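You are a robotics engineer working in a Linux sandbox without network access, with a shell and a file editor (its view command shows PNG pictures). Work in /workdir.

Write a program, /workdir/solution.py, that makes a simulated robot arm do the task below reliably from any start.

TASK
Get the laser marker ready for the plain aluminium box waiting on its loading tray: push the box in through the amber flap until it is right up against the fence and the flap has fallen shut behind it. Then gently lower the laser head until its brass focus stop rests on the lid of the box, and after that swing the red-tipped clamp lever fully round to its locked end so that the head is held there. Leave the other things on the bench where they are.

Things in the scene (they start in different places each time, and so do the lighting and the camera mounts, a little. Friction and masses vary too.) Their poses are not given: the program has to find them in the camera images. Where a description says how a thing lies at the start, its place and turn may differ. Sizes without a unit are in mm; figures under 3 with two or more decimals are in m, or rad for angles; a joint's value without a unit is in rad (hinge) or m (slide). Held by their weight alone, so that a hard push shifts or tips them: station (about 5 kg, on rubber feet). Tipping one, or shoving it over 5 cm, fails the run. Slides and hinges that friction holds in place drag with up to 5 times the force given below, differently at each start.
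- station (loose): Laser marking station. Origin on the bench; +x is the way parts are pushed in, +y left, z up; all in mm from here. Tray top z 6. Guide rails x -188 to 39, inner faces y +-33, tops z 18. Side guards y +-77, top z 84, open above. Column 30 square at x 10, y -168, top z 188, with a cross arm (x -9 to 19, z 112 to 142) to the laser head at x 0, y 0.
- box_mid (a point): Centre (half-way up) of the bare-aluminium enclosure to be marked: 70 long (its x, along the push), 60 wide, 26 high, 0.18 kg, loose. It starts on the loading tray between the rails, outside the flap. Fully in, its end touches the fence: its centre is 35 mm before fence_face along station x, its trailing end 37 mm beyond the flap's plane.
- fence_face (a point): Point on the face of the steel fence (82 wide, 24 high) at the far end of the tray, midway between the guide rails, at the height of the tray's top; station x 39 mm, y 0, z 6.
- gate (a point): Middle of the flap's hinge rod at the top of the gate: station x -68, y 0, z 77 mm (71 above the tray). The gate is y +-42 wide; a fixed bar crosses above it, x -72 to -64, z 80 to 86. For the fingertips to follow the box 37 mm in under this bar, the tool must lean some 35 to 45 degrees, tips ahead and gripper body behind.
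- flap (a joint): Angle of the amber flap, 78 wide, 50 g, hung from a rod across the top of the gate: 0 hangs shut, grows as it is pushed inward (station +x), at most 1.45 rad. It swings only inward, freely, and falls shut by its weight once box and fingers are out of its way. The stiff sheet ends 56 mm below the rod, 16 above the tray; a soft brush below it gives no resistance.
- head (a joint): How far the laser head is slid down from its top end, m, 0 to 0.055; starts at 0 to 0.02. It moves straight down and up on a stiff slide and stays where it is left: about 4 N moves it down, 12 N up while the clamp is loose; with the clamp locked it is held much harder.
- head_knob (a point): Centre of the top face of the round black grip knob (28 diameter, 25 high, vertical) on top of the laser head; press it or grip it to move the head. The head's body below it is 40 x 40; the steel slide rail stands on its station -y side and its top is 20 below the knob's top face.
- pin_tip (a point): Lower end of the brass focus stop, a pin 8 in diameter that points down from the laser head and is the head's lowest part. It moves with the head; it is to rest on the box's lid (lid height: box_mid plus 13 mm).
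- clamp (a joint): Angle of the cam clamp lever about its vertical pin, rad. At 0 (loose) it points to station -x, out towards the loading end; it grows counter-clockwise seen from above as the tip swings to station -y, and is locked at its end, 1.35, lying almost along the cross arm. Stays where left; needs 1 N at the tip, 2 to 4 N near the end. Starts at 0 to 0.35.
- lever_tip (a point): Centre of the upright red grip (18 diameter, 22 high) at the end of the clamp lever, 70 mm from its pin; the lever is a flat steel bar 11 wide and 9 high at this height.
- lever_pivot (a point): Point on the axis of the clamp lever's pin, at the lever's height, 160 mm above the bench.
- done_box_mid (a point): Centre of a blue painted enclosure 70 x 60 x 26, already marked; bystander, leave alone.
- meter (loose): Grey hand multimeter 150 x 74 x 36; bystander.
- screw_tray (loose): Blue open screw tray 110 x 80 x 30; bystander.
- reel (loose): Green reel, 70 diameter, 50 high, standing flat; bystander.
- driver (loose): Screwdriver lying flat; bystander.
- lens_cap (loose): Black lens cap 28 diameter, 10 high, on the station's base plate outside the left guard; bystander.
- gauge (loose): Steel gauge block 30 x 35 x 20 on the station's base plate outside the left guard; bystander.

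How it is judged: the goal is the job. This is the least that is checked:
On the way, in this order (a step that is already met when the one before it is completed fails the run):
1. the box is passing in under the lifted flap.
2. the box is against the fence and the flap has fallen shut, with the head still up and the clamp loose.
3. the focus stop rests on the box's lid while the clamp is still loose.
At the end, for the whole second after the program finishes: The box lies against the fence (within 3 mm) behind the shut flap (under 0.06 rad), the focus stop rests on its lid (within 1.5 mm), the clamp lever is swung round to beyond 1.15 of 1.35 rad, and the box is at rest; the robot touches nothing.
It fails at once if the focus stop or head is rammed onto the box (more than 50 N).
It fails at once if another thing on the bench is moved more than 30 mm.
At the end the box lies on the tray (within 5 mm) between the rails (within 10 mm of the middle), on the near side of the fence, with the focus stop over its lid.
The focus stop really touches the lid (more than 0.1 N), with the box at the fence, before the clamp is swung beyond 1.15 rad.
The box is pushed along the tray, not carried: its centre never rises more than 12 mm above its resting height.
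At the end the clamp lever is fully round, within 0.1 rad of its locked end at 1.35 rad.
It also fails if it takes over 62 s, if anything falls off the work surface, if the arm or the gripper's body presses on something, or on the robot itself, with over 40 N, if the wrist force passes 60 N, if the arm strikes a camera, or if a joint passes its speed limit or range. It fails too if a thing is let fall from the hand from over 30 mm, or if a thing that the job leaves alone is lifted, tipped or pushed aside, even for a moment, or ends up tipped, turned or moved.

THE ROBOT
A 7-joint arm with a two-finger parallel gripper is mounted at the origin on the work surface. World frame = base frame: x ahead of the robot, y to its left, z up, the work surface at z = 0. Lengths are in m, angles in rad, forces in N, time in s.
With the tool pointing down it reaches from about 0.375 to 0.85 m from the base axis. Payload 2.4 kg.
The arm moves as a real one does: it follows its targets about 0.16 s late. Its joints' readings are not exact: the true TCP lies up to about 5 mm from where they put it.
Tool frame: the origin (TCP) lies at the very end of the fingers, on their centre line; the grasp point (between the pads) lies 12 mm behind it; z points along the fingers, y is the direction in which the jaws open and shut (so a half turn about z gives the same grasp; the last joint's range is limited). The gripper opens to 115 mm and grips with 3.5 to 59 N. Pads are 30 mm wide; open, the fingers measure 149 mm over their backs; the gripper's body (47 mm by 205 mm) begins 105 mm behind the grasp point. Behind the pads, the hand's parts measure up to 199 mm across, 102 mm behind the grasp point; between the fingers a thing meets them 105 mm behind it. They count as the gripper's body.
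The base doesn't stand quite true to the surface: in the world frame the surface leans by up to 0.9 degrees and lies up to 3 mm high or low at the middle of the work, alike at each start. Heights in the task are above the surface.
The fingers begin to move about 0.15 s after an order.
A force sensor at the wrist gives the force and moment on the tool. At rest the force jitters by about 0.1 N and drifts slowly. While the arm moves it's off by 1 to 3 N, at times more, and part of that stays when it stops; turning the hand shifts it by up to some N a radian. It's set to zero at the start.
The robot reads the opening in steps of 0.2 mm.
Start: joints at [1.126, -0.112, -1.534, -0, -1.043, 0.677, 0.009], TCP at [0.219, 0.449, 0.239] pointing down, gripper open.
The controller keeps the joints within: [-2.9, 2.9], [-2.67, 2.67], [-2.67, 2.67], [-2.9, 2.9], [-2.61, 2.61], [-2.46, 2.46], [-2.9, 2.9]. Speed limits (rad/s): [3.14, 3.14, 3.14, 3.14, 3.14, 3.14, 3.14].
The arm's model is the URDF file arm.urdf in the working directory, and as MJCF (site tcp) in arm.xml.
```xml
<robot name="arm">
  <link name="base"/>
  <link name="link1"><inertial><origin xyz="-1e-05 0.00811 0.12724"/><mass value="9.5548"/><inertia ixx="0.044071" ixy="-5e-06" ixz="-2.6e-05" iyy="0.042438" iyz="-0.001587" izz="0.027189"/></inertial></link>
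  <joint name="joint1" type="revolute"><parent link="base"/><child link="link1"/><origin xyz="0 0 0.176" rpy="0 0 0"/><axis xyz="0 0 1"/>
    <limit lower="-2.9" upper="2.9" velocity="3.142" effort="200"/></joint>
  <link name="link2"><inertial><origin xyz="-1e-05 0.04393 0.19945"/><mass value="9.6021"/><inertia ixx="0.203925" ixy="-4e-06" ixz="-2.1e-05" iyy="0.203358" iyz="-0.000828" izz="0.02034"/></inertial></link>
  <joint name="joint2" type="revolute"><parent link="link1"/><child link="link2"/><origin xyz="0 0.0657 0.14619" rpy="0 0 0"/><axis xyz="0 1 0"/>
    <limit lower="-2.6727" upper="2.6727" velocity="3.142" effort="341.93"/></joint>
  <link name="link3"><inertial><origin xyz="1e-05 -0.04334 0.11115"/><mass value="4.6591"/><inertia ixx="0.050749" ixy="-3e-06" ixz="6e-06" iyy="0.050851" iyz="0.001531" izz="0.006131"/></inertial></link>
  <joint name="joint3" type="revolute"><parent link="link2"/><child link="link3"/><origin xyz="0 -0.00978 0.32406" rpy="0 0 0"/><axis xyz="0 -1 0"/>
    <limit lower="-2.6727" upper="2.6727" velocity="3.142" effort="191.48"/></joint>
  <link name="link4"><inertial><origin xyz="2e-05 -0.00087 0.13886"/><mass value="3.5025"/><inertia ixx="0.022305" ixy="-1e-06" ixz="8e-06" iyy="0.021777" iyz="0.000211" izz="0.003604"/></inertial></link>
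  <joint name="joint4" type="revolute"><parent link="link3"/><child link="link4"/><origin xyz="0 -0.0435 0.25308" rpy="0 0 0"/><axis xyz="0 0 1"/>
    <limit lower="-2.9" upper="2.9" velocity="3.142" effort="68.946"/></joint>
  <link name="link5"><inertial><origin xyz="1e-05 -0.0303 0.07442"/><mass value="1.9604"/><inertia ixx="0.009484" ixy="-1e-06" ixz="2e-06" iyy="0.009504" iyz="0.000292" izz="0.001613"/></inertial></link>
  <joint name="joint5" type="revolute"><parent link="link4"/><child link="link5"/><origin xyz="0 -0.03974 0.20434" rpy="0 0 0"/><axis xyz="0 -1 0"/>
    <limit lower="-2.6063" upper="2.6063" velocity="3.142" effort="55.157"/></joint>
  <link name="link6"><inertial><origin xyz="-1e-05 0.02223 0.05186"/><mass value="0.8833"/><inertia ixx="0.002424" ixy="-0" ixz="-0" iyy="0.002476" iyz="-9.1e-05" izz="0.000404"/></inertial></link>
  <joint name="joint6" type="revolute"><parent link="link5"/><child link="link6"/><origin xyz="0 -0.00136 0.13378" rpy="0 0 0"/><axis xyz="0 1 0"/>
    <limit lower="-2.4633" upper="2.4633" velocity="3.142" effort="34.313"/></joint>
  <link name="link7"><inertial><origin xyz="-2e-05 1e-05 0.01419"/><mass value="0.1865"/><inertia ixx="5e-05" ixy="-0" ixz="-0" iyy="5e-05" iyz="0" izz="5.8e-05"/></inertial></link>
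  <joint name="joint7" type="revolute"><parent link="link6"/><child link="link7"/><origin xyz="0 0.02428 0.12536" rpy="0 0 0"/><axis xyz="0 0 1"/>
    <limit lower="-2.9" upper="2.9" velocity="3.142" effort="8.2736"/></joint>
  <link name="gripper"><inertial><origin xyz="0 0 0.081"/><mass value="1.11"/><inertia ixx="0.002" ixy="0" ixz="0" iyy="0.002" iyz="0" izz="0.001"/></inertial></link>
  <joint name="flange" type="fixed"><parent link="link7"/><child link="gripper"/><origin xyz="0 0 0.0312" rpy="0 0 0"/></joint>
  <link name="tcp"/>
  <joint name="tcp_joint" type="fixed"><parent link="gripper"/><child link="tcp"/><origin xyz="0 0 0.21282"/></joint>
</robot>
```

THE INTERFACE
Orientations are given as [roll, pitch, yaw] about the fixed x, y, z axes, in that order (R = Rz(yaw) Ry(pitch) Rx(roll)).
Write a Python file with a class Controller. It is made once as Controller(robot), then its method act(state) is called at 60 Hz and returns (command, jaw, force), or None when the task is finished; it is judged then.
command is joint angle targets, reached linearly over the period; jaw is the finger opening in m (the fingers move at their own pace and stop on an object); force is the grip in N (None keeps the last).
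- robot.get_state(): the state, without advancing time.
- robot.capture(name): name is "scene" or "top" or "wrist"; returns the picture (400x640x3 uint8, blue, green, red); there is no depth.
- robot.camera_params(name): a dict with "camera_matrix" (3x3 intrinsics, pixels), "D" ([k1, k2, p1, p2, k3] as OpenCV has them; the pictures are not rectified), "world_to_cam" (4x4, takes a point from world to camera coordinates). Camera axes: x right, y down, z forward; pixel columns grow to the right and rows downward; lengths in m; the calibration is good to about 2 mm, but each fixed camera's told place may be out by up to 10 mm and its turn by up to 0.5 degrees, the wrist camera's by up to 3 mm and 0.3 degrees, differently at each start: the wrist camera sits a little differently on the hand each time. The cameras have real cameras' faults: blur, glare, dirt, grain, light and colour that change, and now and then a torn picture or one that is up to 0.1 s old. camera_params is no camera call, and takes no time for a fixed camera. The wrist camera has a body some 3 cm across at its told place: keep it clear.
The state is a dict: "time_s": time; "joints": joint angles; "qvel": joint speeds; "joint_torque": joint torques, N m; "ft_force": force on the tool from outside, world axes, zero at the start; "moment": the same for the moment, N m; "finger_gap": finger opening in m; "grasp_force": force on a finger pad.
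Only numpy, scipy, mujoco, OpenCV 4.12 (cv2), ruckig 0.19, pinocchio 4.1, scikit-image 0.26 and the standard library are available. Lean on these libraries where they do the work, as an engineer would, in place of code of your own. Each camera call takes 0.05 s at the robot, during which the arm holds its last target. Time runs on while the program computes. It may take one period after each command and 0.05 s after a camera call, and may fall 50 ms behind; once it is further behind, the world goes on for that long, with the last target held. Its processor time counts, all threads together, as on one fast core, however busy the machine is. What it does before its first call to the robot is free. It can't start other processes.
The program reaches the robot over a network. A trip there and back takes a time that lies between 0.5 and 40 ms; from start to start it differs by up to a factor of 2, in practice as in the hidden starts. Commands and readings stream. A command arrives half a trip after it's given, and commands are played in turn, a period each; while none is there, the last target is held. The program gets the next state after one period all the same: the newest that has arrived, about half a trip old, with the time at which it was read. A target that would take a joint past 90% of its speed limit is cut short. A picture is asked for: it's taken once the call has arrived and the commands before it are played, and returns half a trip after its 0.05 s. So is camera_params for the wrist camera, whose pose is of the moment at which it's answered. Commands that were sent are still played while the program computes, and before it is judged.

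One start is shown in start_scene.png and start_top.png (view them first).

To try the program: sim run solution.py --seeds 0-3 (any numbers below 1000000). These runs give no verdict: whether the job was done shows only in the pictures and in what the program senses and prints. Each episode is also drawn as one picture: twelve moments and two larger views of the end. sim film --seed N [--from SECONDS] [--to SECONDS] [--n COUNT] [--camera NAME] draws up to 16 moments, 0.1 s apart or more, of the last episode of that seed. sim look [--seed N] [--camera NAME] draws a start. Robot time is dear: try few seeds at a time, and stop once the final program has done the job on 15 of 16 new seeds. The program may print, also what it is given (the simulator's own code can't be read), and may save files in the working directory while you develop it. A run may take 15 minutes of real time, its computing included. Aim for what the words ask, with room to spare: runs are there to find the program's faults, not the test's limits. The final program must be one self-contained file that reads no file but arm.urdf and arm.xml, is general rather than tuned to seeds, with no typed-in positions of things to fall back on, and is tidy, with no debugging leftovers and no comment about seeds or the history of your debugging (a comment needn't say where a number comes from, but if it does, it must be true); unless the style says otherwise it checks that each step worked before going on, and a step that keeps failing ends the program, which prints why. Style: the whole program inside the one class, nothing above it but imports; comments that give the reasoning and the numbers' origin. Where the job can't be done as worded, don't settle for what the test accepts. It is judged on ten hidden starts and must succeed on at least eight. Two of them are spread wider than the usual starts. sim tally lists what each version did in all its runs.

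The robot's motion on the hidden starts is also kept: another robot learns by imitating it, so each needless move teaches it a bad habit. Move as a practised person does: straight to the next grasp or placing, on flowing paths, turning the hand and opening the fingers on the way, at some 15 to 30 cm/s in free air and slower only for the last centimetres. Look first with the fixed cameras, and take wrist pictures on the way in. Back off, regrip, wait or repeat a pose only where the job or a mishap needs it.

View /workdir/start_scene.png

View /workdir/start_top.png

```bash
cd /workdir; ls -la; cat arm.xml; sim --help; nproc; python -V
```

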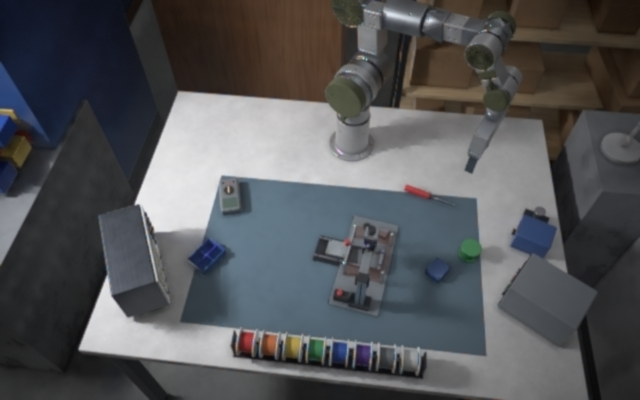

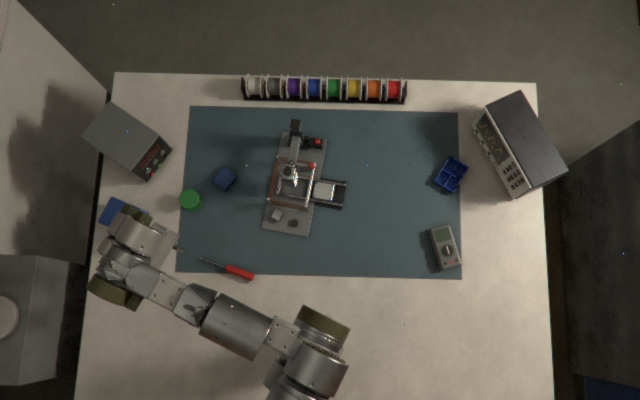

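```text
total 576
drwxr-xr-x  3 agent agent   4096 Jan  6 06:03 .
drwxr-xr-x 23 root  root    4096 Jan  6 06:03 ..
-rw-r--r--  1 agent agent   3492 Jan  1  1970 arm.urdf
-rw-r--r--  1 agent agent   2429 Jan  1  1970 arm.xml
drwxr-xr-x  2 agent agent   4096 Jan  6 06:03 pics
-rw-r--r--  1 agent agent 260210 Jan  1  1970 start_scene.png
-rw-r--r--  1 agent agent 306652 Jan  1  1970 start_top.png
<mujoco model="arm">
  <compiler angle="radian" eulerseq="XYZ"/>
  <worldbody>
    <body name="link1" pos="0 0 0.176" euler="0 0 0">
      <joint name="joint1" axis="0 0 1" range="-2.9 2.9" armature="3.41"/>
      <inertial pos="-1e-05 0.00811 0.12724" mass="9.5548" fullinertia="0.044071 0.042438 0.027189 -5e-06 -2.6e-05 -0.001587"/>
      <body name="link2" pos="0 0.0657 0.14619" euler="0 0 0">
        <joint name="joint2" axis="0 1 0" range="-2.6727 2.6727" armature="8.64"/>
        <inertial pos="-1e-05 0.04393 0.19945" mass="9.6021" fullinertia="0.203925 0.203358 0.02034 -4e-06 -2.1e-05 -0.000828"/>
        <body name="link3" pos="0 -0.00978 0.32406" euler="0 0 0">
          <joint name="joint3" axis="0 -1 0" range="-2.6727 2.6727" armature="3.05"/>
          <inertial pos="1e-05 -0.04334 0.11115" mass="4.6591" fullinertia="0.050749 0.050851 0.006131 -3e-06 6e-06 0.001531"/>
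          <body name="link4" pos="0 -0.0435 0.25308" euler="0 0 0">
            <joint name="joint4" axis="0 0 1" range="-2.9 2.9" armature="0.569"/>
            <inertial pos="2e-05 -0.00087 0.13886" mass="3.5025" fullinertia="0.022305 0.021777 0.003604 -1e-06 8e-06 0.000211"/>
            <body name="link5" pos="0 -0.03974 0.20434" euler="0 0 0">
              <joint name="joint5" axis="0 -1 0" range="-2.6063 2.6063" armature="0.381"/>
              <inertial pos="1e-05 -0.0303 0.07442" mass="1.9604" fullinertia="0.009484 0.009504 0.001613 -1e-06 2e-06 0.000292"/>
              <body name="link6" pos="0 -0.00136 0.13378" euler="0 0 0">
                <joint name="joint6" axis="0 1 0" range="-2.4633 2.4633" armature="0.202"/>
                <inertial pos="-1e-05 0.02223 0.05186" mass="0.8833" fullinertia="0.002424 0.002476 0.000404 -0 -0 -9.1e-05"/>
                <body name="link7" pos="0 0.02428 0.12536" euler="0 0 0">
                  <joint name="joint7" axis="0 0 1" range="-2.9 2.9" armature="0.0206"/>
                  <inertial pos="-2e-05 1e-05 0.01419" mass="0.1865" fullinertia="5e-05 5e-05 5.8e-05 -0 -0 0"/>
                  <body name="gripper" pos="0 0 0.0312" euler="0 0 0">
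                    <inertial pos="0 0 0.081" mass="1.11" diaginertia="0.002 0.002 0.001"/>
                    <site name="tcp" pos="0 0 0.21282"/>
                  </body>
                </body>
              </body>
            </body>
          </body>
        </body>
      </body>
    </body>
  </worldbody>
</mujoco>usage: sim [-h] {run,look,film,tally} ...

positional arguments:
  {run,look,film,tally}

options:
  -h, --help            show this help message and exit
4
Python 3.13.15
```

```bash
cd /workdir; sim run --help; sim look --help; sim film --help; sim tally; for s in 0 1 2 3 4 5; do sim look --seed $s; done; ls pics
```

```text
usage: sim run [-h] [--seeds SEEDS] [--film] program

positional arguments:
  program

options:
  -h, --help     show this help message and exit
  --seeds SEEDS
  --film
usage: sim look [-h] [--seed SEED] [--camera CAMERA]

options:
  -h, --help       show this help message and exit
  --seed SEED
  --camera CAMERA
usage: sim film [-h] [--seed SEED] [--from START] [--to STOP] [--n N]
                [--camera CAMERA]

options:
  -h, --help       show this help message and exit
  --seed SEED
  --from START
  --to STOP
  --n N
  --camera CAMERA
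no runs yet
picture: /workdir/pics/look_1.png
picture: /workdir/pics/look_2.png
picture: /workdir/pics/look_3.png
picture: /workdir/pics/look_4.png
picture: /workdir/pics/look_5.png
picture: /workdir/pics/look_6.png
look_1.png
look_2.png
look_3.png
look_4.png
look_5.png
look_6.png
```

View /workdir/pics/look_1.png

```bash
cd /workdir; python -c "
import cv2
for i in range(1,7): print(cv2.imread(f'pics/look_{i}.png').shape)
a=cv2.imread('start_top.png')[100:260,220:380]; b=cv2.imread('start_scene.png')[190:350,280:440]
cv2.imwrite('pics/z.png',cv2.resize(cv2.hconcat([a,b]),None,fx=5,fy=5,interpolation=cv2.INTER_CUBIC))
"
```

View /workdir/pics/z.png

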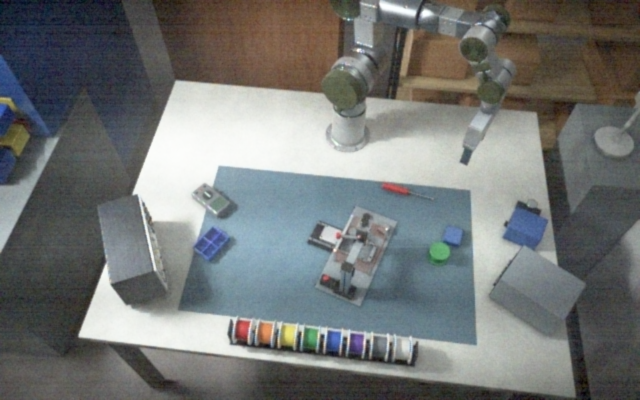

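```text
(400, 640, 3)
(400, 640, 3)
(400, 640, 3)
(400, 640, 3)
(400, 640, 3)
(400, 640, 3)
```

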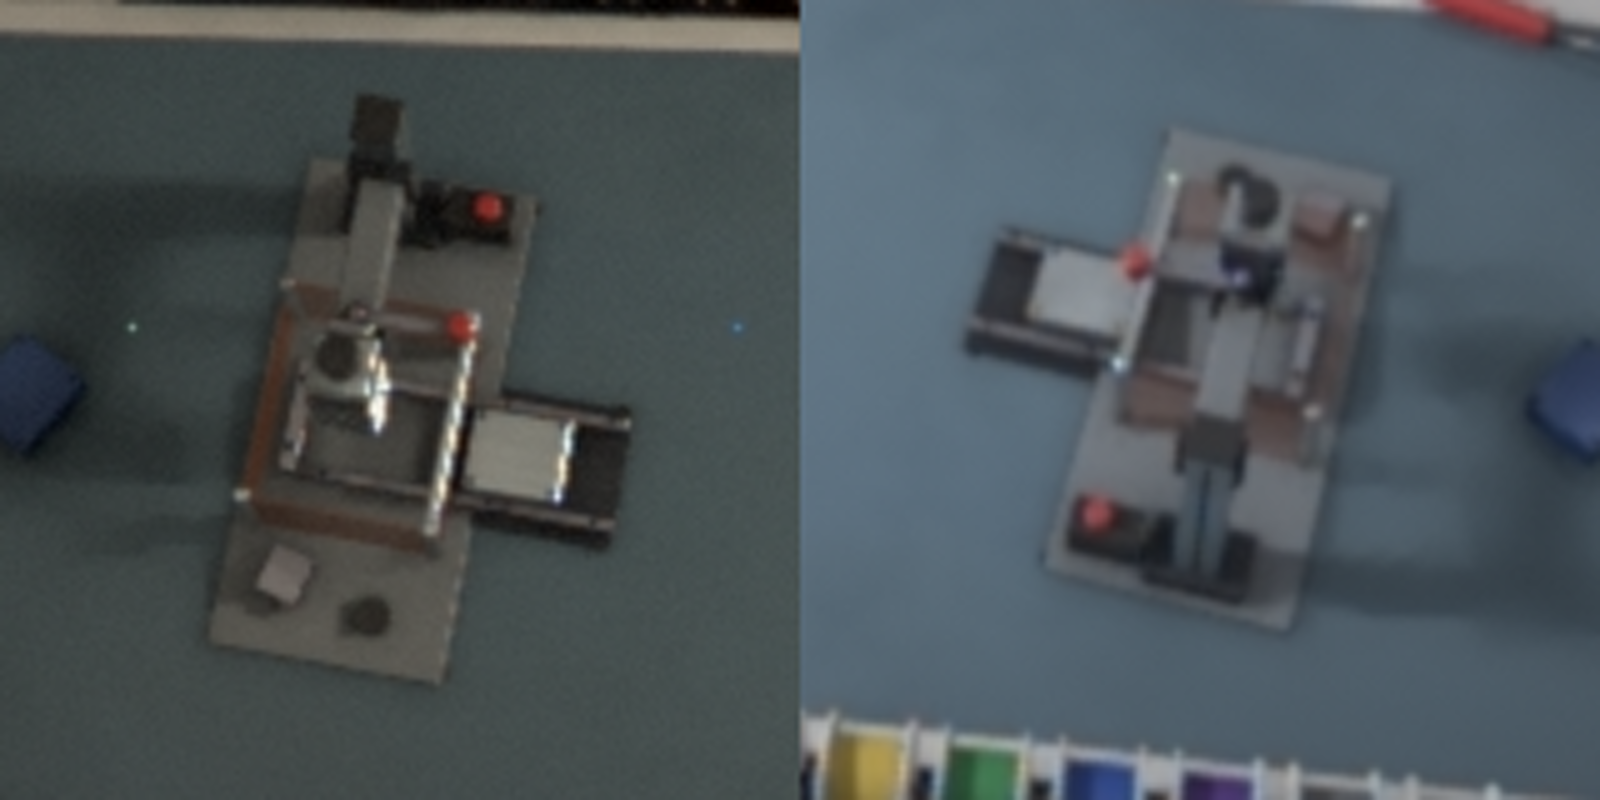

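```bash
cd /workdir; for s in 0 1 2 3 4 5 6 7 8 9 10 11; do sim look --seed $s --camera top; done >/dev/null; sim look --seed 0 --camera wrist; python -c "
import cv2
im=[cv2.imread(f'pics/look_{i}.png') for i in range(7,19)]
cv2.imwrite('pics/z.png',cv2.vconcat([cv2.hconcat(im[i:i+3]) for i in range(0,12,3)]))
"
```

View /workdir/pics/z.png

View /workdir/pics/look_19.png

```text
picture: /workdir/pics/look_19.png
```

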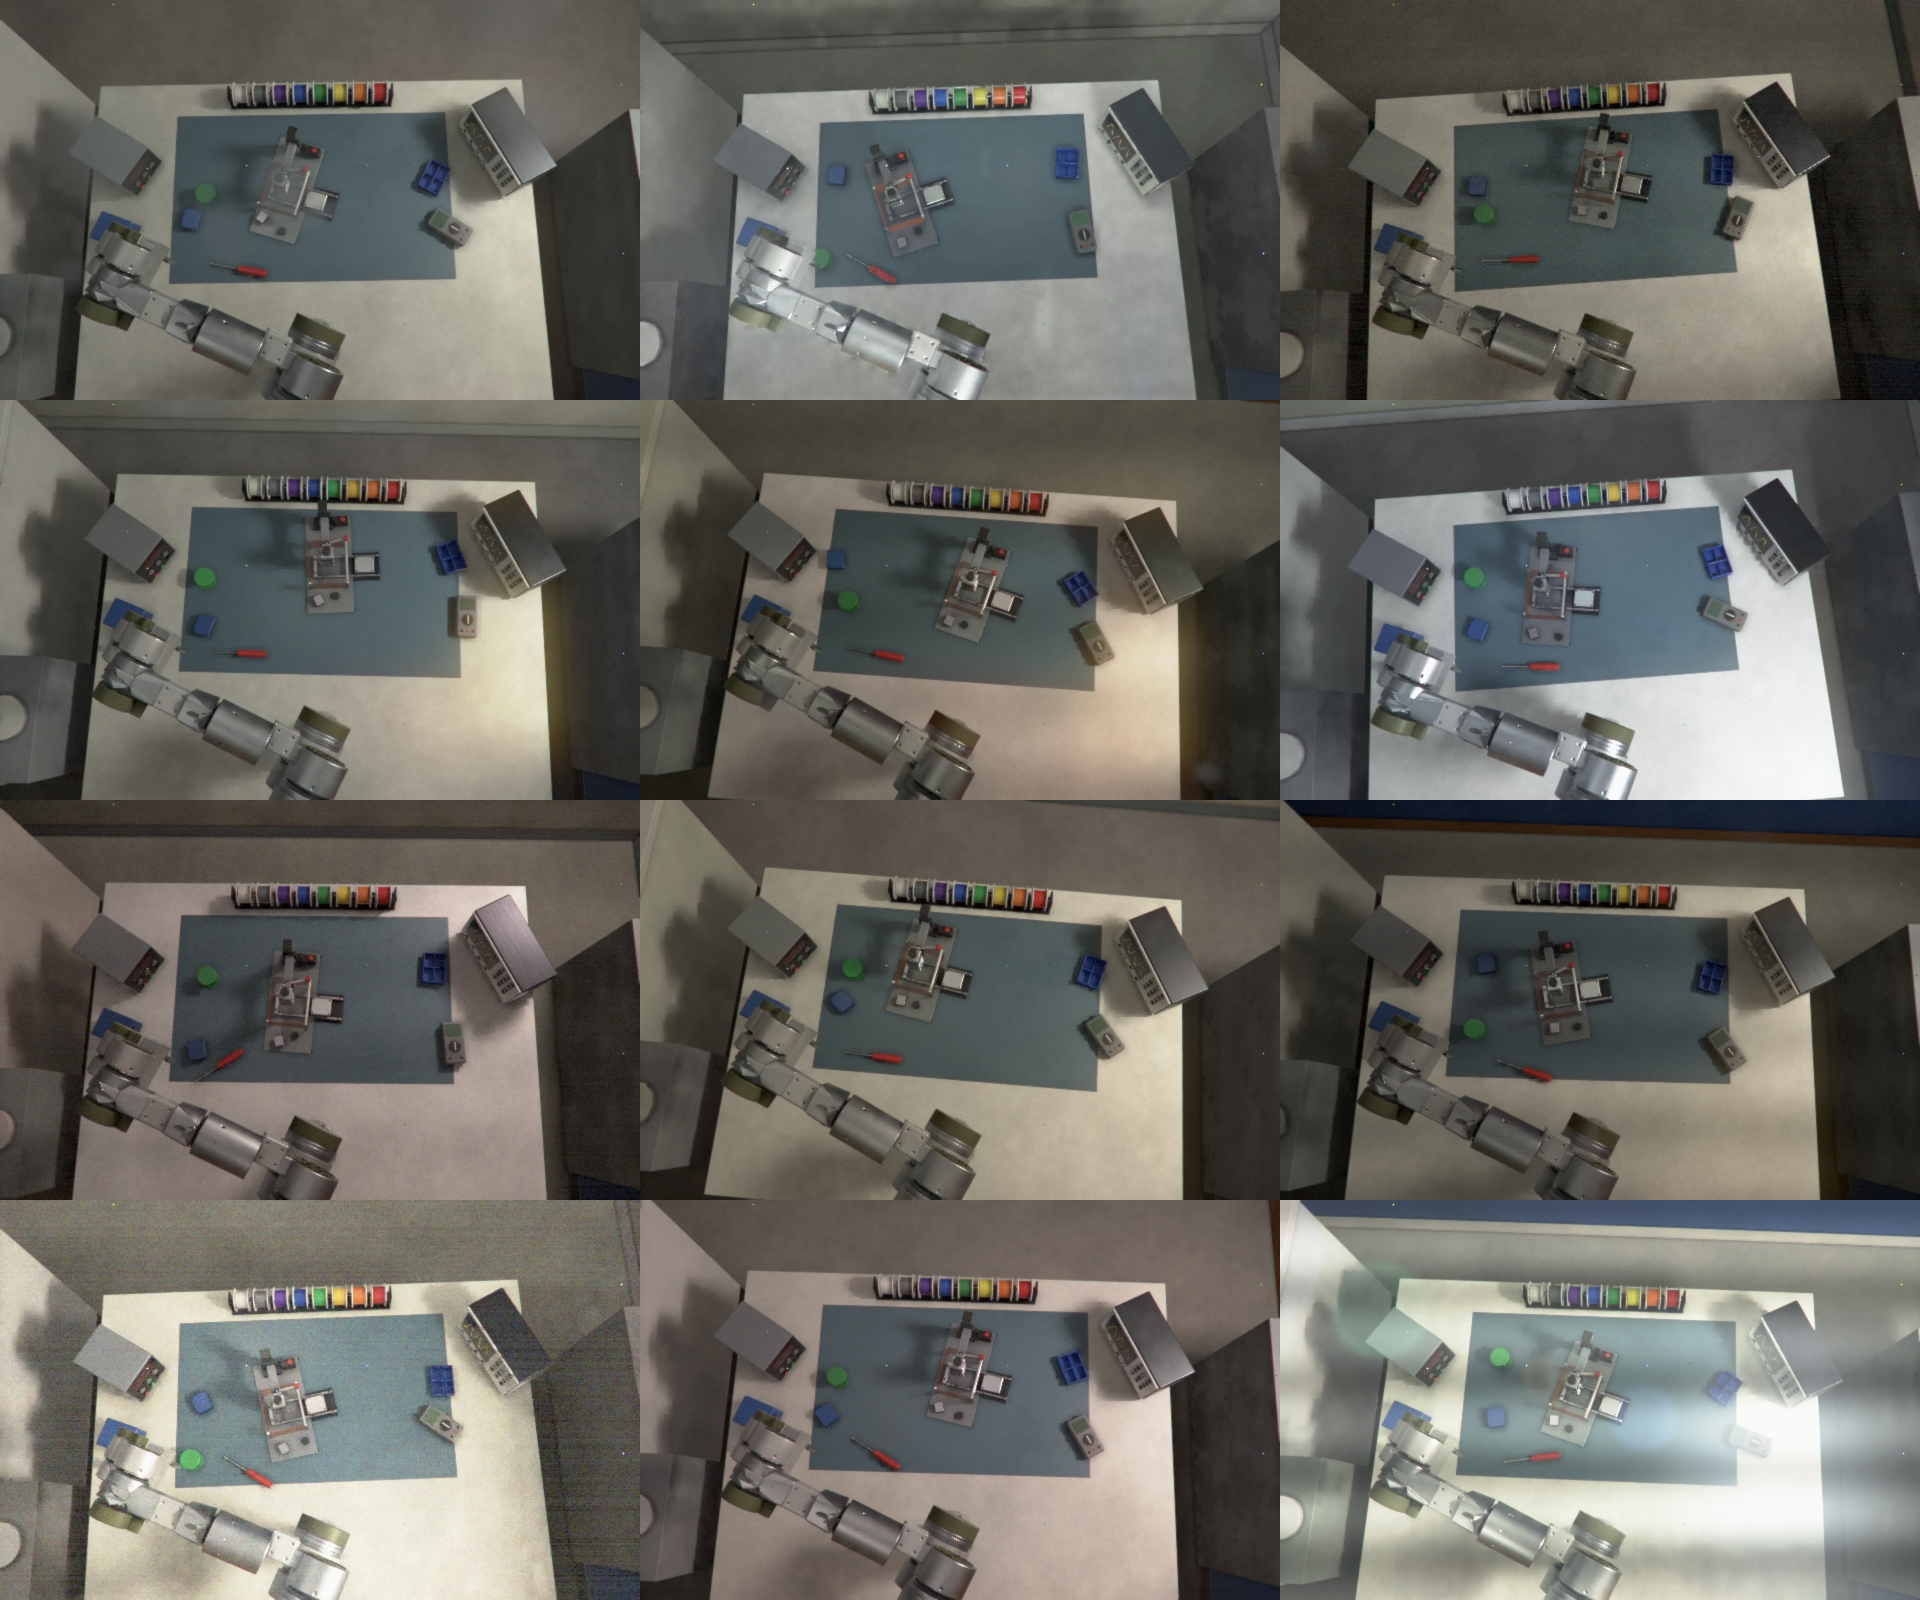

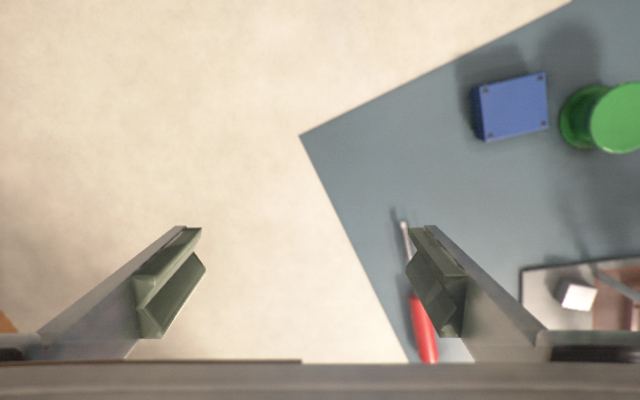

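```bash
cd /workdir; mkdir -p dev data; cat > dev/p0.py <<'E'
import numpy as np, pickle, time
class Controller:
    def __init__(s, robot):
        s.r=robot
    def act(s, st):
        d={'st':st}
        for n in ('top','scene','wrist'):
            d[n]=(s.r.capture(n), s.r.camera_params(n))
            print(n, d[n][1], s.r.get_state()['time_s'])
        print(st)
        import glob
        pickle.dump(d,open('/workdir/data/p0_%d.pkl'%time.time_ns(),'wb'))
        return None
E
sim run dev/p0.py --seeds 0-0; ls data
```

```text
seed 0: ran (1.46 s)
  peaks (forces smoothed over 0.04 s; joint_speed as a share of its limit): {'wrist_N': 0.1, 'joint_speed': 0.0}
  printed:
    top {'camera_matrix': array([[502.88888889,   0.        , 334.5       ],
           [  0.        , 502.88888889, 212.05555556],
           [  0.        ,   0.        ,   1.        ]]), 'D': array([-0.0103,  0.    ,  0.    ,  0.    ,  0.    ]), 'world_to_cam': array([[-2.30330569e-02, -9.99720067e-01, -5.40975767e-03,
            -6.99109606e-02],
           [-9.80135916e-01,  2.36473929e-02, -1.96912129e-01,
             4.62698252e-01],
           [ 1.96984933e-01,  7.66809518e-04, -9.80406216e-01,
             1.70879823e+00],
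           [ 0.00000000e+00,  0.00000000e+00,  0.00000000e+00,
             1.00000000e+00]])} 0.05
    scene {'camera_matrix': array([[535.51,   0.  , 319.5 ],
           [  0.  , 535.51, 199.5 ],
           [  0.  ,   0.  ,   1.  ]]), 'D': array([0., 0., 0., 0., 0.]), 'world_to_cam': array([[-0.11584286,  0.99318912,  0.01248226,  0.10401383],
           [ 0.81951537,  0.10267159, -0.56378462, -0.25266299],
           [-0.56122632, -0.05508101, -0.82582752,  2.24788582],
           [ 0.        ,  0.        ,  0.        ,  1.        ]])} 0.1
    wrist {'camera_matrix': array([[361.18888889,   0.        , 319.5       ],
           [  0.        , 362.13333333, 199.5       ],
           [  0.        ,   0.        ,   1.        ]]), 'D': array([-0.04536,  0.055  ,  0.     ,  0.     ,  0.     ]), 'world_to_cam': array([[ 0.8982645 , -0.43945397,  0.00104625, -0.00810572],
           [-0.42555246, -0.86925012,  0.25161344,  0.44895544],
           [-0.10966307, -0.22646066, -0.96782725,  0.55794642],
           [ 0.        ,  0.        ,  0.        ,  1.        ]])} 0.1583
    {'time_s': 0.0, 'joints': array([ 1.12587298e+00, -1.06313184e-01, -1.53372751e+00,  3.18695797e-05,
           -1.04560589e+00,  6.76840975e-01,  8.80894688e-03]), 'qvel': array([-9.50301263e-04, -1.30749143e-04, -1.01156473e-04,  7.51572077e-04,
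            2.38773571e-03,  2.31764886e-03,  7.48786786e-05]), 'joint_torque': array([-2.48008046e-01, -3.43277170e+01,  4.84690297e+01, -4.12205675e+00,
            2.86407727e+00,  7.25212231e-02,  3.90711855e-03]), 'ft_force': array([0., 0., 0.]), 'moment': array([-0.00420156, -0.00271773, -0.00631982]), 'grasp_force': 0.0, 'finger_gap': 0.11529}
1 run
p0_1799215559085399277.pkl
```

```bash
cd /workdir; cat > dev/k.py <<'E'
import numpy as np, mujoco, pickle, glob, cv2
from scipy.spatial.transform import Rotation as Rot
np.set_printoptions(precision=4,suppress=True,linewidth=150)
m=mujoco.MjModel.from_xml_path('/workdir/arm.xml'); d=mujoco.MjData(m)
def fk(q):
    d.qpos[:]=q; mujoco.mj_kinematics(m,d); T=np.eye(4); T[:3,:3]=d.site_xmat[0].reshape(3,3); T[:3,3]=d.site_xpos[0]; return T
def back(c,uv,z):
    W=np.linalg.inv(c['world_to_cam']); n=cv2.undistortPoints(np.array(uv,float).reshape(-1,1,2),c['camera_matrix'],c['D']).reshape(-1,2)
    r=np.c_[n,np.ones(len(n))]@W[:3,:3].T
    return W[:3,3]+r*((z-W[2,3])/r[:,2])[:,None]
E
cd dev; python -c "
from k import *
D=pickle.load(open(glob.glob('../data/p0*')[0],'rb'))
T=fk(D['st']['joints']);print(T)
print(np.linalg.inv(T)@np.linalg.inv(D['wrist'][1]['world_to_cam']))
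for n in ('top','scene'): print(np.linalg.inv(D[n][1]['world_to_cam']))
cv2.imwrite('../pics/z.png',cv2.resize(D['top'][0][100:260,220:380],None,fx=6,fy=6,interpolation=cv2.INTER_CUBIC))
print(back(D['top'][1],[[249,232],[293,243],[324,140],[282,128],[338,195],[333,220],[178,116],[455,278]],0.006))
print(back(D['top'][1],[[284,175]],0.2))
"
```

View /workdir/pics/z.png

```text
[[-0.4383 -0.8988 -0.0036  0.2184]
 [-0.8988  0.4383 -0.0074  0.4478]
 [ 0.0083 -0.     -1.      0.2354]
 [ 0.      0.      0.      1.    ]]
[[ 0.0013  0.9699  0.2436 -0.0751]
 [-1.      0.0015 -0.0007 -0.0084]
 [-0.001  -0.2436  0.9699 -0.1922]
 [ 0.      0.      0.      1.    ]]
[[-0.023  -0.9801  0.197   0.1153]
 [-0.9997  0.0236  0.0008 -0.0821]
 [-0.0054 -0.1969 -0.9804  1.766 ]
 [ 0.      0.      0.      1.    ]]
[[-0.1158  0.8195 -0.5612  1.4807]
 [ 0.9932  0.1027 -0.0551  0.0465]
 [ 0.0125 -0.5638 -0.8258  1.7126]
 [ 0.      0.      0.      1.    ]]
[[ 0.4041  0.224   0.006 ]
 [ 0.3611  0.0682  0.006 ]
 [ 0.74   -0.0484  0.006 ]
 [ 0.7905  0.106   0.006 ]
 [ 0.5311 -0.0948  0.006 ]
 [ 0.4402 -0.0748  0.006 ]
 [ 0.8478  0.4935  0.006 ]
 [ 0.2251 -0.4942  0.006 ]]
[[0.5558 0.0792 0.2   ]]
```

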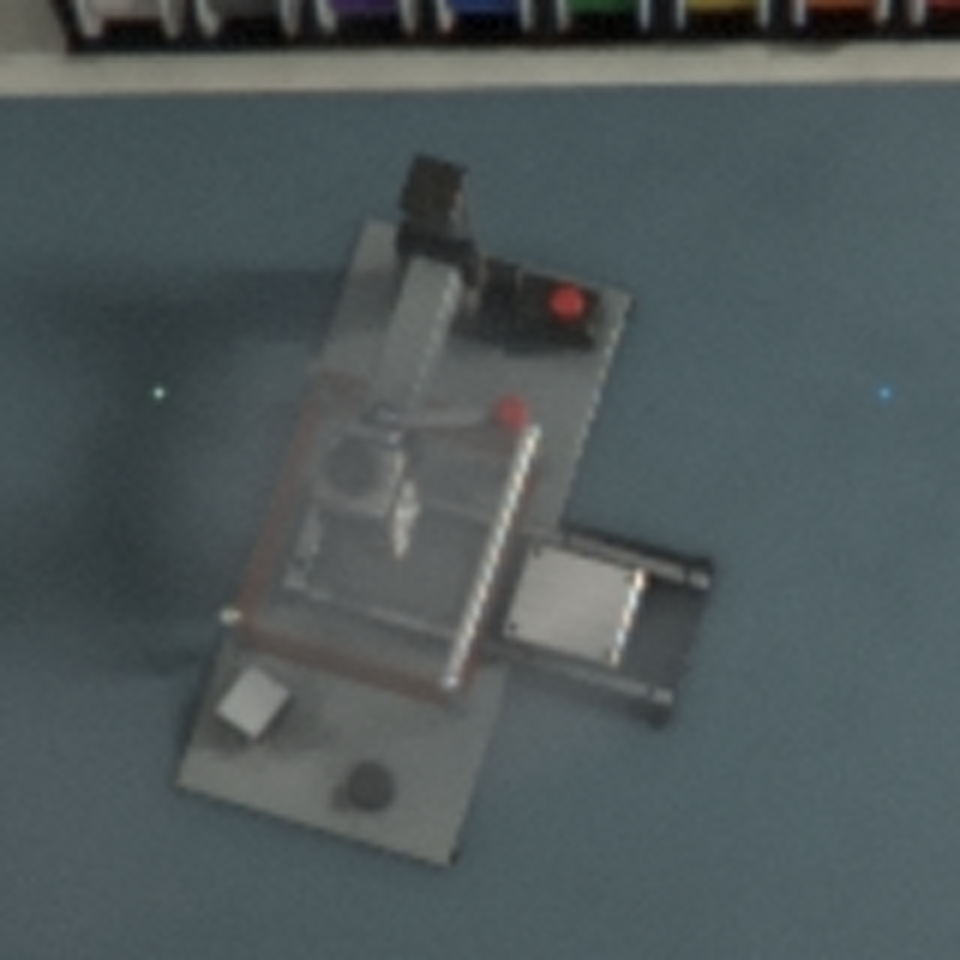

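```bash
cd /workdir/dev; cat >> k.py <<'E'
q0=np.array([1.126, -0.112, -1.534, -0, -1.043, 0.677, 0.009])
def ori(yaw,lean): return (Rot.from_euler('z',yaw)*Rot.from_euler('y',np.pi-lean)).as_matrix()
def ik(p,R,q,n=100):
    q=q.copy();J=np.zeros((6,7))
    for i in range(n):
        T=fk(q); mujoco.mj_comPos(m,d); mujoco.mj_jacSite(m,d,J[:3],J[3:],0)
        e=np.r_[p-T[:3,3],Rot.from_matrix(R@T[:3,:3].T).as_rotvec()]
        Ji=J.T@np.linalg.inv(J@J.T+1e-5*np.eye(6))
        g=np.zeros(7); g[4:6]=q0[4:6]-q[4:6]
        dq=Ji@e+(np.eye(7)-Ji@J)@g*0.3
        q+=dq*min(1,0.2/np.abs(dq).max())
    return q,np.abs(e).max(),np.linalg.svd(J)[1][-1]
E
python -c "
from k import *
print(ori(1.117,0))
for X,Y in [(.45,-.1),(.45,.15),(.68,-.1),(.68,.15),(.55,0)]:
  for yaw in np.radians([55,90,125]):
    for x,z,l in [(-.19,.02,48),(-.03,.02,48),(0,.22,0)]:
      p=np.array([X+x*np.cos(yaw),Y+x*np.sin(yaw),z]); q,e,s=ik(p,ori(yaw,np.radians(l)),q0); fk(q)
      print(X,Y,round(np.degrees(yaw)),x,q.round(2),round(e,4),round(s,3),d.xpos[4:8,2].round(2))
"
```

```text
[[-0.4384 -0.8988  0.    ]
 [-0.8988  0.4384  0.    ]
 [-0.      0.     -1.    ]]
0.45 -0.1 55 -0.19 [-1.33  0.35 -1.76  0.6  -1.01  0.64 -2.44] 0.0 0.225 [0.5  0.37 0.26 0.18]
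0.45 -0.1 55 -0.03 [-1.06  0.13 -2.03  0.74 -0.92  0.54 -2.3 ] 0.0 0.214 [0.5  0.37 0.25 0.18]
0.45 -0.1 55 0 [-0.21 -0.23 -1.68  0.   -1.03  0.66 -1.17] 0.0 0.226 [0.67 0.69 0.59 0.46]
0.45 -0.1 90 -0.19 [-0.97  0.93 -0.91  0.48 -1.16  0.83 -2.5 ] 0.0 0.17 [0.45 0.38 0.26 0.18]
0.45 -0.1 90 -0.03 [-0.83  0.59 -1.43  0.54 -1.07  0.71 -2.47] 0.0 0.213 [0.48 0.38 0.26 0.18]
0.45 -0.1 90 0 [-0.21 -0.23 -1.68  0.   -1.03  0.66 -1.78] 0.0 0.226 [0.67 0.69 0.59 0.46]
0.45 -0.1 125 -0.19 [-0.63  1.52  0.03  0.37 -0.98  1.44 -2.64] 0.0 0.071 [0.36 0.36 0.26 0.18]
0.45 -0.1 125 -0.03 [-0.56  0.92 -0.91  0.34 -1.2   0.88 -2.7 ] 0.0 0.172 [0.45 0.39 0.26 0.18]
0.45 -0.1 125 0 [-0.21 -0.23 -1.68  0.   -1.03  0.66 -2.39] 0.0 0.226 [0.67 0.69 0.59 0.46]
0.45 0.15 55 -0.19 [-1.14 -0.4  -2.5   0.7  -0.96  0.6  -2.3 ] 0.0 0.143 [0.49 0.37 0.25 0.18]
0.45 0.15 55 -0.03 [-0.62 -0.51 -2.6   0.91 -0.81  0.43 -1.98] 0.0 0.121 [0.48 0.35 0.25 0.18]
0.45 0.15 55 0 [ 0.33 -0.19 -1.64  0.   -1.03  0.66 -0.63] 0.0 0.225 [0.67 0.69 0.59 0.46]
0.45 0.15 90 -0.19 [-0.72  0.44 -1.65  0.59 -1.02  0.65 -2.43] 0.0 0.223 [0.49 0.37 0.26 0.18]
0.45 0.15 90 -0.03 [-0.48  0.22 -1.93  0.72 -0.93  0.56 -2.3 ] 0.0 0.22 [0.5  0.37 0.25 0.18]
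0.45 0.15 90 0 [ 0.33 -0.19 -1.64  0.   -1.03  0.66 -1.24] 0.0 0.225 [0.67 0.69 0.59 0.46]
0.45 0.15 125 -0.19 [-0.38  1.04 -0.74  0.48 -1.19  0.87 -2.49] 0.0 0.152 [0.44 0.38 0.26 0.18]
0.45 0.15 125 -0.03 [-0.25  0.66 -1.32  0.52 -1.09  0.73 -2.48] 0.0 0.206 [0.48 0.38 0.26 0.18]
0.45 0.15 125 0 [ 0.33 -0.19 -1.64  0.   -1.03  0.66 -1.85] 0.0 0.225 [0.67 0.69 0.59 0.46]
0.68 -0.1 55 -0.19 [-0.98  0.62 -1.41  0.77 -0.95  0.57 -2.15] 0.0 0.206 [0.47 0.36 0.25 0.18]
0.68 -0.1 55 -0.03 [-0.73  0.55 -1.52  0.86 -0.86  0.47 -2.03] 0.0 0.211 [0.48 0.35 0.25 0.18]
0.68 -0.1 55 0 [-0.14  0.49 -0.9  -0.   -1.06  0.7  -1.1 ] 0.0 0.165 [0.65 0.69 0.59 0.46]
0.68 -0.1 90 -0.19 [-0.76  1.58  0.06  0.7  -0.76  1.39 -2.1 ] 0.0 0.055 [0.33 0.32 0.25 0.18]
0.68 -0.1 90 -0.03 [-0.63  1.15 -0.59  0.69 -1.12  0.78 -2.14] 0.0 0.13 [0.41 0.35 0.25 0.18]
0.68 -0.1 90 0 [-0.14  0.49 -0.9  -0.   -1.06  0.7  -1.71] 0.0 0.165 [0.65 0.69 0.59 0.46]
0.68 -0.1 125 -0.19 [-0.47  1.6  -0.01  0.41 -0.02  2.23 -2.54] 0.1416 0.028 [0.3  0.28 0.27 0.19]
0.68 -0.1 125 -0.03 [-0.39  1.54 -0.11  0.5  -0.04  2.13 -2.43] 0.0112 0.014 [0.31 0.27 0.26 0.18]
0.68 -0.1 125 0 [-0.14  0.49 -0.9  -0.   -1.06  0.7  -2.32] 0.0 0.165 [0.65 0.69 0.59 0.46]
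0.68 0.15 55 -0.19 [-0.67  0.18 -2.    0.91 -0.81  0.41 -2.08] 0.0 0.216 [0.5  0.35 0.25 0.18]
0.68 0.15 55 -0.03 [-0.35  0.26 -1.92  1.02 -0.71  0.29 -1.91] 0.0 0.221 [0.49 0.35 0.25 0.18]
0.68 0.15 55 0 [ 0.22  0.52 -0.86 -0.   -1.06  0.7  -0.74] 0.0 0.16 [0.65 0.69 0.59 0.46]
0.68 0.15 90 -0.19 [-0.53  0.98 -0.87  0.71 -1.06  0.7  -2.14] 0.0 0.159 [0.44 0.36 0.25 0.18]
0.68 0.15 90 -0.03 [-0.34  0.79 -1.16  0.78 -0.97  0.58 -2.07] 0.0 0.185 [0.46 0.35 0.25 0.18]
0.68 0.15 90 0 [ 0.22  0.52 -0.86 -0.   -1.06  0.7  -1.35] 0.0 0.16 [0.65 0.69 0.59 0.46]
0.68 0.15 125 -0.19 [-0.24  1.7   0.14  0.6  -0.04  2.14 -2.24] 0.0634 0.014 [0.28 0.26 0.26 0.19]
0.68 0.15 125 -0.03 [-0.2   1.54  0.03  0.68 -1.01  1.18 -2.14] 0.0 0.071 [0.35 0.34 0.25 0.18]
0.68 0.15 125 0 [ 0.22  0.52 -0.86 -0.   -1.06  0.7  -1.96] 0.0 0.16 [0.65 0.69 0.59 0.46]
0.55 0 55 -0.19 [-1.08  0.22 -1.93  0.73 -0.93  0.55 -2.3 ] 0.0 0.22 [0.5  0.37 0.25 0.18]
0.55 0 55 -0.03 [-0.76  0.12 -2.06  0.88 -0.83  0.44 -2.13] 0.0 0.211 [0.5  0.36 0.25 0.18]
0.55 0 55 0 [ 0.01  0.04 -1.42  0.   -1.02  0.65 -0.95] 0.0 0.213 [0.67 0.7  0.59 0.46]
0.55 0 90 -0.19 [-0.79  0.91 -0.96  0.58 -1.12  0.77 -2.36] 0.0 0.172 [0.45 0.37 0.25 0.18]
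0.55 0 90 -0.03 [-0.62  0.63 -1.38  0.66 -1.02  0.65 -2.31] 0.0 0.207 [0.48 0.37 0.25 0.18]
0.55 0 90 0 [ 0.01  0.04 -1.42  0.   -1.02  0.65 -1.56] 0.0 0.213 [0.67 0.7  0.59 0.46]
0.55 0 125 -0.19 [-0.47  1.59  0.05  0.5  -0.5   1.81 -2.45] 0.0001 0.038 [0.32 0.31 0.26 0.18]
0.55 0 125 -0.03 [-0.4   1.09 -0.66  0.47 -1.2   0.9  -2.49] 0.0 0.142 [0.43 0.37 0.26 0.18]
0.55 0 125 0 [ 0.01  0.04 -1.42  0.   -1.02  0.65 -2.17] 0.0 0.213 [0.67 0.7  0.59 0.46]
```

```bash
cd /workdir/dev; cat > p1.py <<'E'
import numpy as np, pickle, time, mujoco
from scipy.spatial.transform import Rotation as Rot
E
sed -n '4,6p;11,$p' k.py | sed "s#/workdir/arm.xml#arm.xml#" >> p1.py; cat >> p1.py <<'E'
class Controller:
    def __init__(s, robot):
        s.r=robot; s.g=s.run()
    def act(s, st):
        s.st=st
        return next(s.g,None)
    def run(s):
        q=s.st['joints'].copy(); out=[]
        O=np.array([.555,.085,0]); Y=np.radians(73); Rs=Rot.from_euler('z',Y).as_matrix()
        # station x,y,z, yaw, lean
        for i,(x,y,z,dy,l) in enumerate([(.02,.12,.26,0,-15),(0,0,.26,0,0),(-.02,-.12,.26,0,0),(-.12,0,.23,0,10),(-.19,0,.15,0,30),(-.2,0,.08,0,45),(-.2,-.1,.12,25,40),(-.18,.12,.12,-35,40),(-.03,.17,.15,-90,35),(.12,.1,.17,-140,30)]):
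            qn,e,_=ik(O+Rs@[x,y,z],ori(Y+np.radians(dy),np.radians(l)),q)
            print(i,qn.round(2),e)
            n=int(60*max(.9,np.abs(qn-q).max()*1.6)); qa=q
            for k in range(1,n+1):
                u=k/n; q=qa+(qn-qa)*u**3*(10-15*u+6*u*u); yield q,0.0 if i!=1 else 0.0,20
            for k in range(30): yield q,0.0,20
            out.append(dict(q=q,st=s.st,im=[s.r.capture('wrist') for _ in range(2)],c=s.r.camera_params('wrist')))
            if i in (5,8): out[-1].update({n:(s.r.capture(n),s.r.camera_params(n)) for n in ('top','scene')})
            print(s.st['time_s'],(s.st['joints']-q).round(4),s.st['ft_force'].round(2),s.st['finger_gap'])
        pickle.dump(out,open('/workdir/data/survey0.pkl','wb'))
E
head -20 p1.py; cd ..; sim run dev/p1.py --seeds 0-0; python -c "
import pickle,cv2
o=pickle.load(open('data/survey0.pkl','rb'))
im=[x['im'][0] for x in o]+[o[5]['scene'][0],o[5]['top'][0]]
cv2.imwrite('pics/z.png',cv2.vconcat([cv2.hconcat(im[i:i+3]) for i in range(0,12,3)]))"
```

View /workdir/pics/z.png

```text
import numpy as np, pickle, time, mujoco
from scipy.spatial.transform import Rotation as Rot
m=mujoco.MjModel.from_xml_path('arm.xml'); d=mujoco.MjData(m)
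def fk(q):
    d.qpos[:]=q; mujoco.mj_kinematics(m,d); T=np.eye(4); T[:3,:3]=d.site_xmat[0].reshape(3,3); T[:3,3]=d.site_xpos[0]; return T
q0=np.array([1.126, -0.112, -1.534, -0, -1.043, 0.677, 0.009])
def ori(yaw,lean): return (Rot.from_euler('z',yaw)*Rot.from_euler('y',np.pi-lean)).as_matrix()
def ik(p,R,q,n=100):
    q=q.copy();J=np.zeros((6,7))
    for i in range(n):
        T=fk(q); mujoco.mj_comPos(m,d); mujoco.mj_jacSite(m,d,J[:3],J[3:],0)
        e=np.r_[p-T[:3,3],Rot.from_matrix(R@T[:3,:3].T).as_rotvec()]
        Ji=J.T@np.linalg.inv(J@J.T+1e-5*np.eye(6))
        g=np.zeros(7); g[4:6]=q0[4:6]-q[4:6]
        dq=Ji@e+(np.eye(7)-Ji@J)@g*0.3
        q+=dq*min(1,0.2/np.abs(dq).max())
    return q,np.abs(e).max(),np.linalg.svd(J)[1][-1]
class Controller:
    def __init__(s, robot):
        s.r=robot; s.g=s.run()
seed 0: ran (24.32 s, 0.05 s of it while the program computed)
  peaks (forces smoothed over 0.04 s; joint_speed as a share of its limit): {'wrist_N': 1.6, 'joint_speed': 0.38}
  printed:
    0 [ 0.5   0.   -1.4  -0.19 -1.14  0.79 -0.82] 6.037156070060057e-07
    1.8167 [ 0.001   0.0002 -0.      0.0002  0.0002 -0.0003  0.    ] [-0.34  0.11 -1.08] 0.000549
    1 [ 0.16  0.08 -1.3  -0.   -1.06  0.7  -1.11] 1.2612759120456118e-07
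    3.325 [ 0.0012 -0.     -0.0003 -0.0003 -0.0005  0.0006 -0.    ] [-0.31 -0.   -0.2 ] 0.000549
    2 [ 0.05  0.42 -0.91 -0.   -1.08  0.73 -1.22] 3.083030937767184e-07
    4.825 [ 0.0002  0.0002  0.0001  0.0002  0.0005 -0.0006 -0.    ] [-0.58  0.08 -0.11] 0.000549
    3 [-0.21 -0.09 -1.54  0.17 -1.02  0.65 -1.47] 1.3639341447935216e-07
    6.4333 [ 0.0005  0.      0.0009 -0.0001 -0.0005  0.0006 -0.    ] [-0.48  0.17  0.33] 0.000549
    4 [-0.65  0.03 -1.67  0.49 -1.    0.63 -1.94] 2.5494826641492274e-07
    7.9417 [ 0.0012 -0.0006  0.0002 -0.0002  0.0009 -0.0003 -0.    ] [-0.35  0.16  1.23] 0.000549
    5 [-0.83  0.29 -1.66  0.66 -1.    0.63 -2.21] 1.947912065813906e-07
    9.4417 [ 0.0007 -0.0005 -0.0003 -0.0003  0.0003 -0.0005 -0.    ] [-0.89 -0.4   2.08] 0.000549
    6 [-0.62  0.76 -0.89  0.53 -1.15  0.81 -2.24] 5.373686284976253e-07
    11.3667 [-0.0006  0.0014 -0.0005  0.0005 -0.0001 -0.     -0.    ] [-1.95 -0.65  1.39] 0.000549
    7 [-1.03 -0.89 -2.51  0.69 -0.99  0.63 -1.7 ] 5.935084998465179e-07
    14.6083 [ 0.     -0.0021  0.0003 -0.0001 -0.0001  0.0002 -0.    ] [ 0.57 -0.85  1.8 ] 0.000549
    8 [ 1.   -1.19 -2.59 -0.59 -0.96  0.6   1.25] 1.0974175952971343e-06
    19.9333 [-0.0001  0.     -0.      0.0001 -0.      0.      0.    ] [ 1.83 -2.35  1.31] 0.000549
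    9 [ 0.85  0.2  -1.47 -0.47 -1.03  0.66  2.02] 6.377010181024545e-08
    22.875 [ 0.      0.0009 -0.0004 -0.0002  0.0002 -0.0003  0.    ] [ 0.99 -4.26  1.24] 0.000549
seed 0 drawn, picture: /workdir/pics/film_2_0.png
1 run
```

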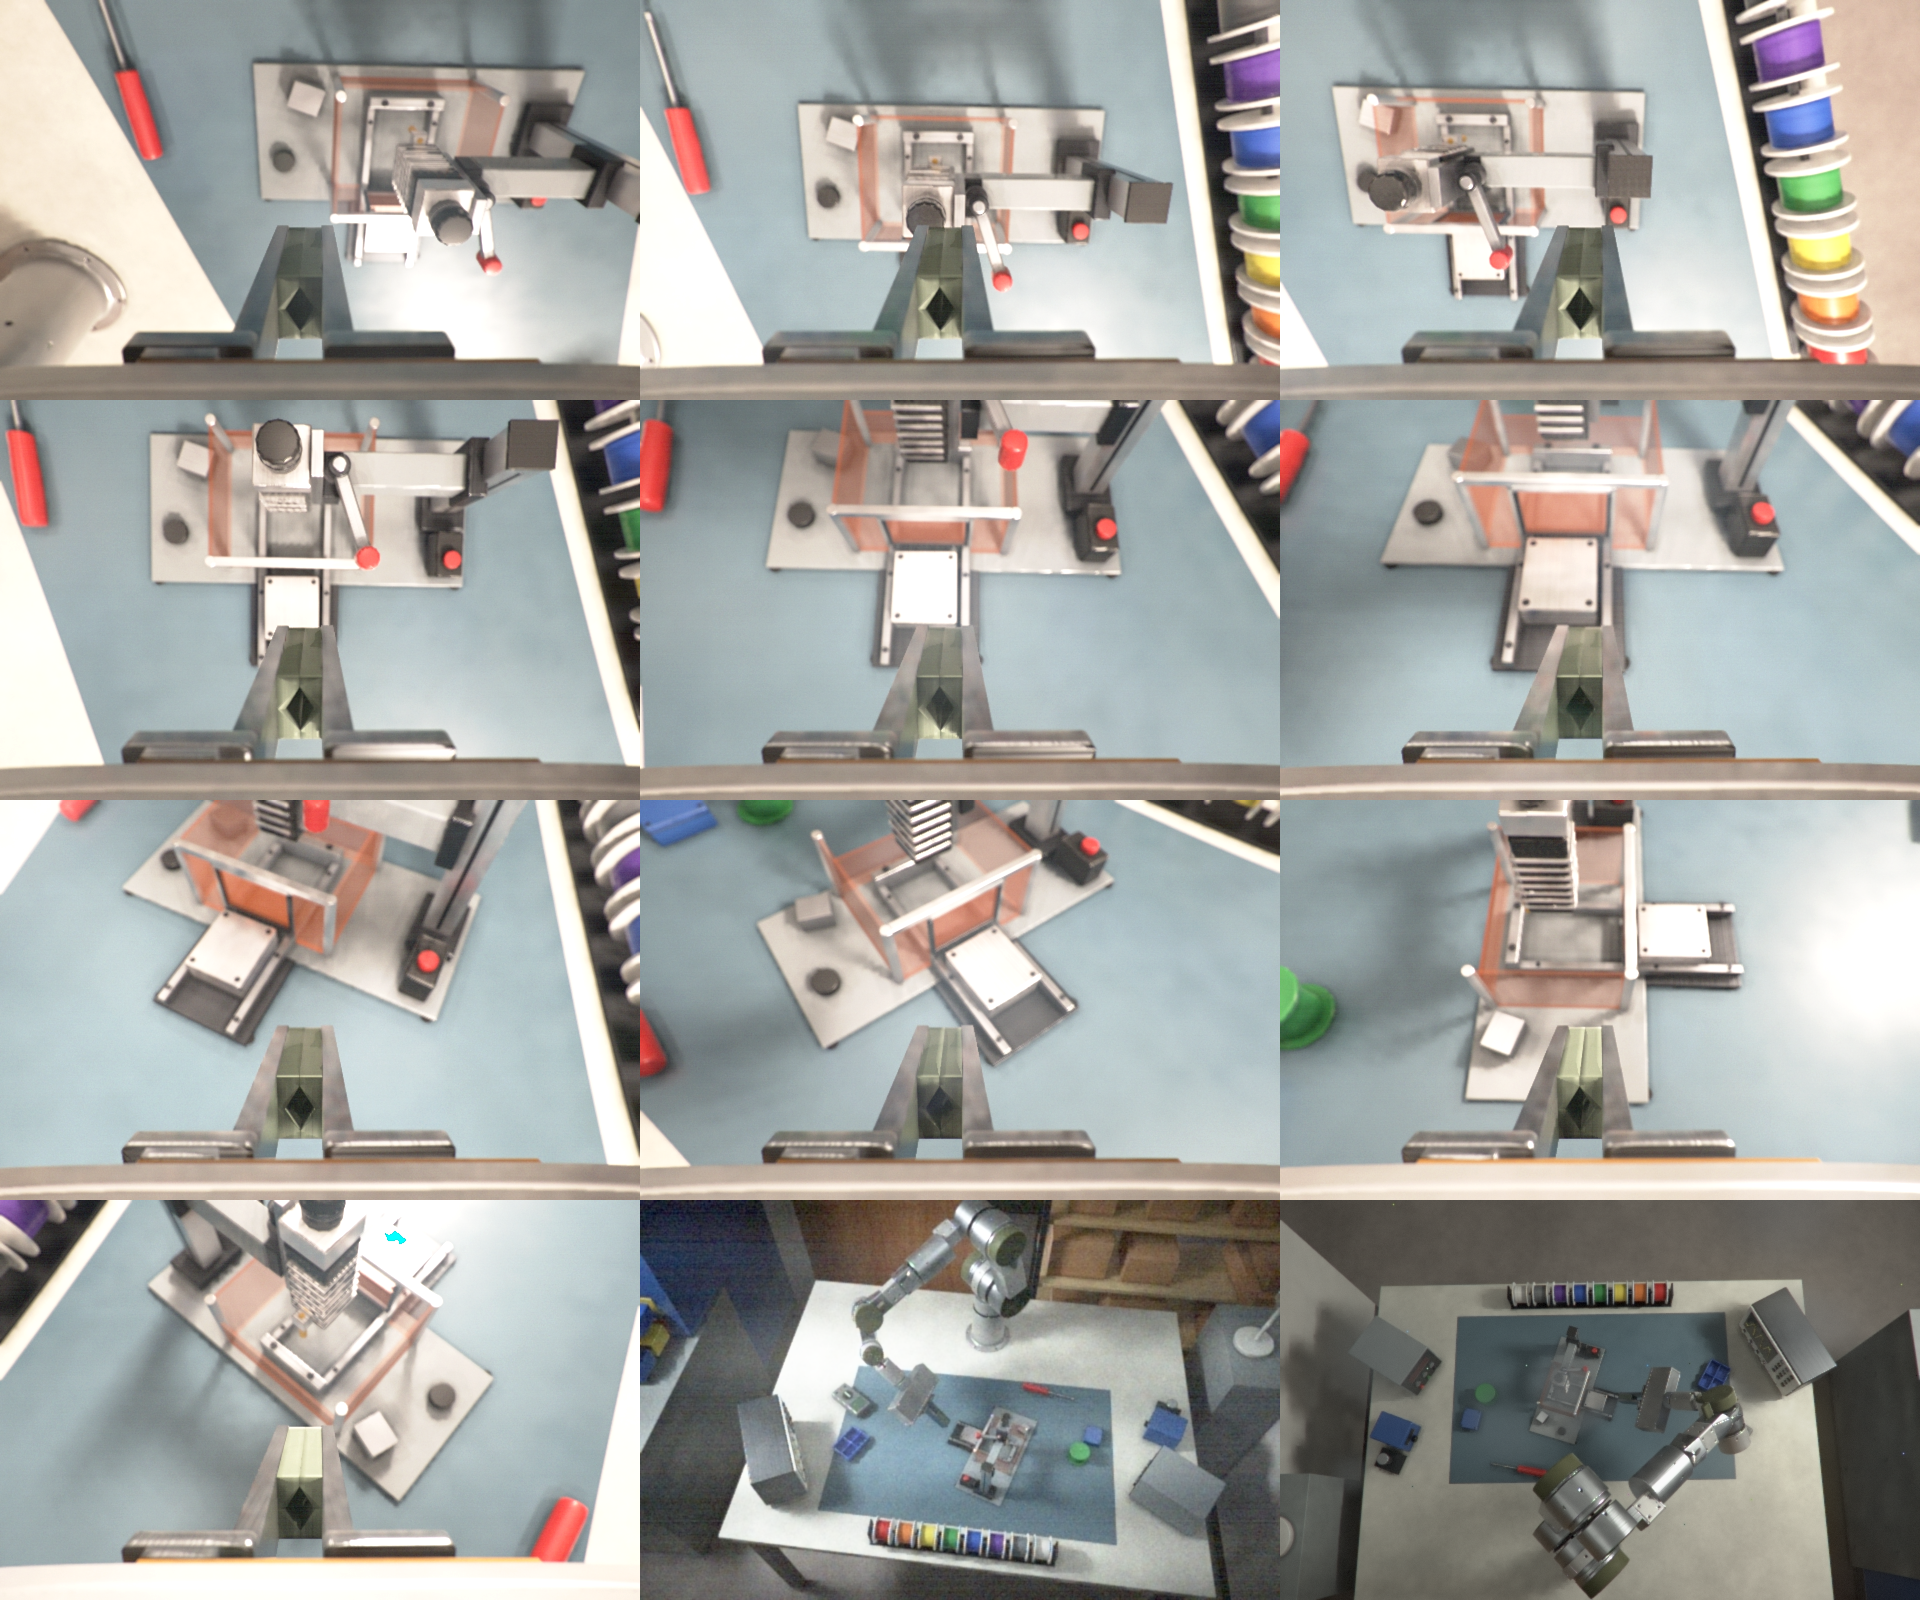

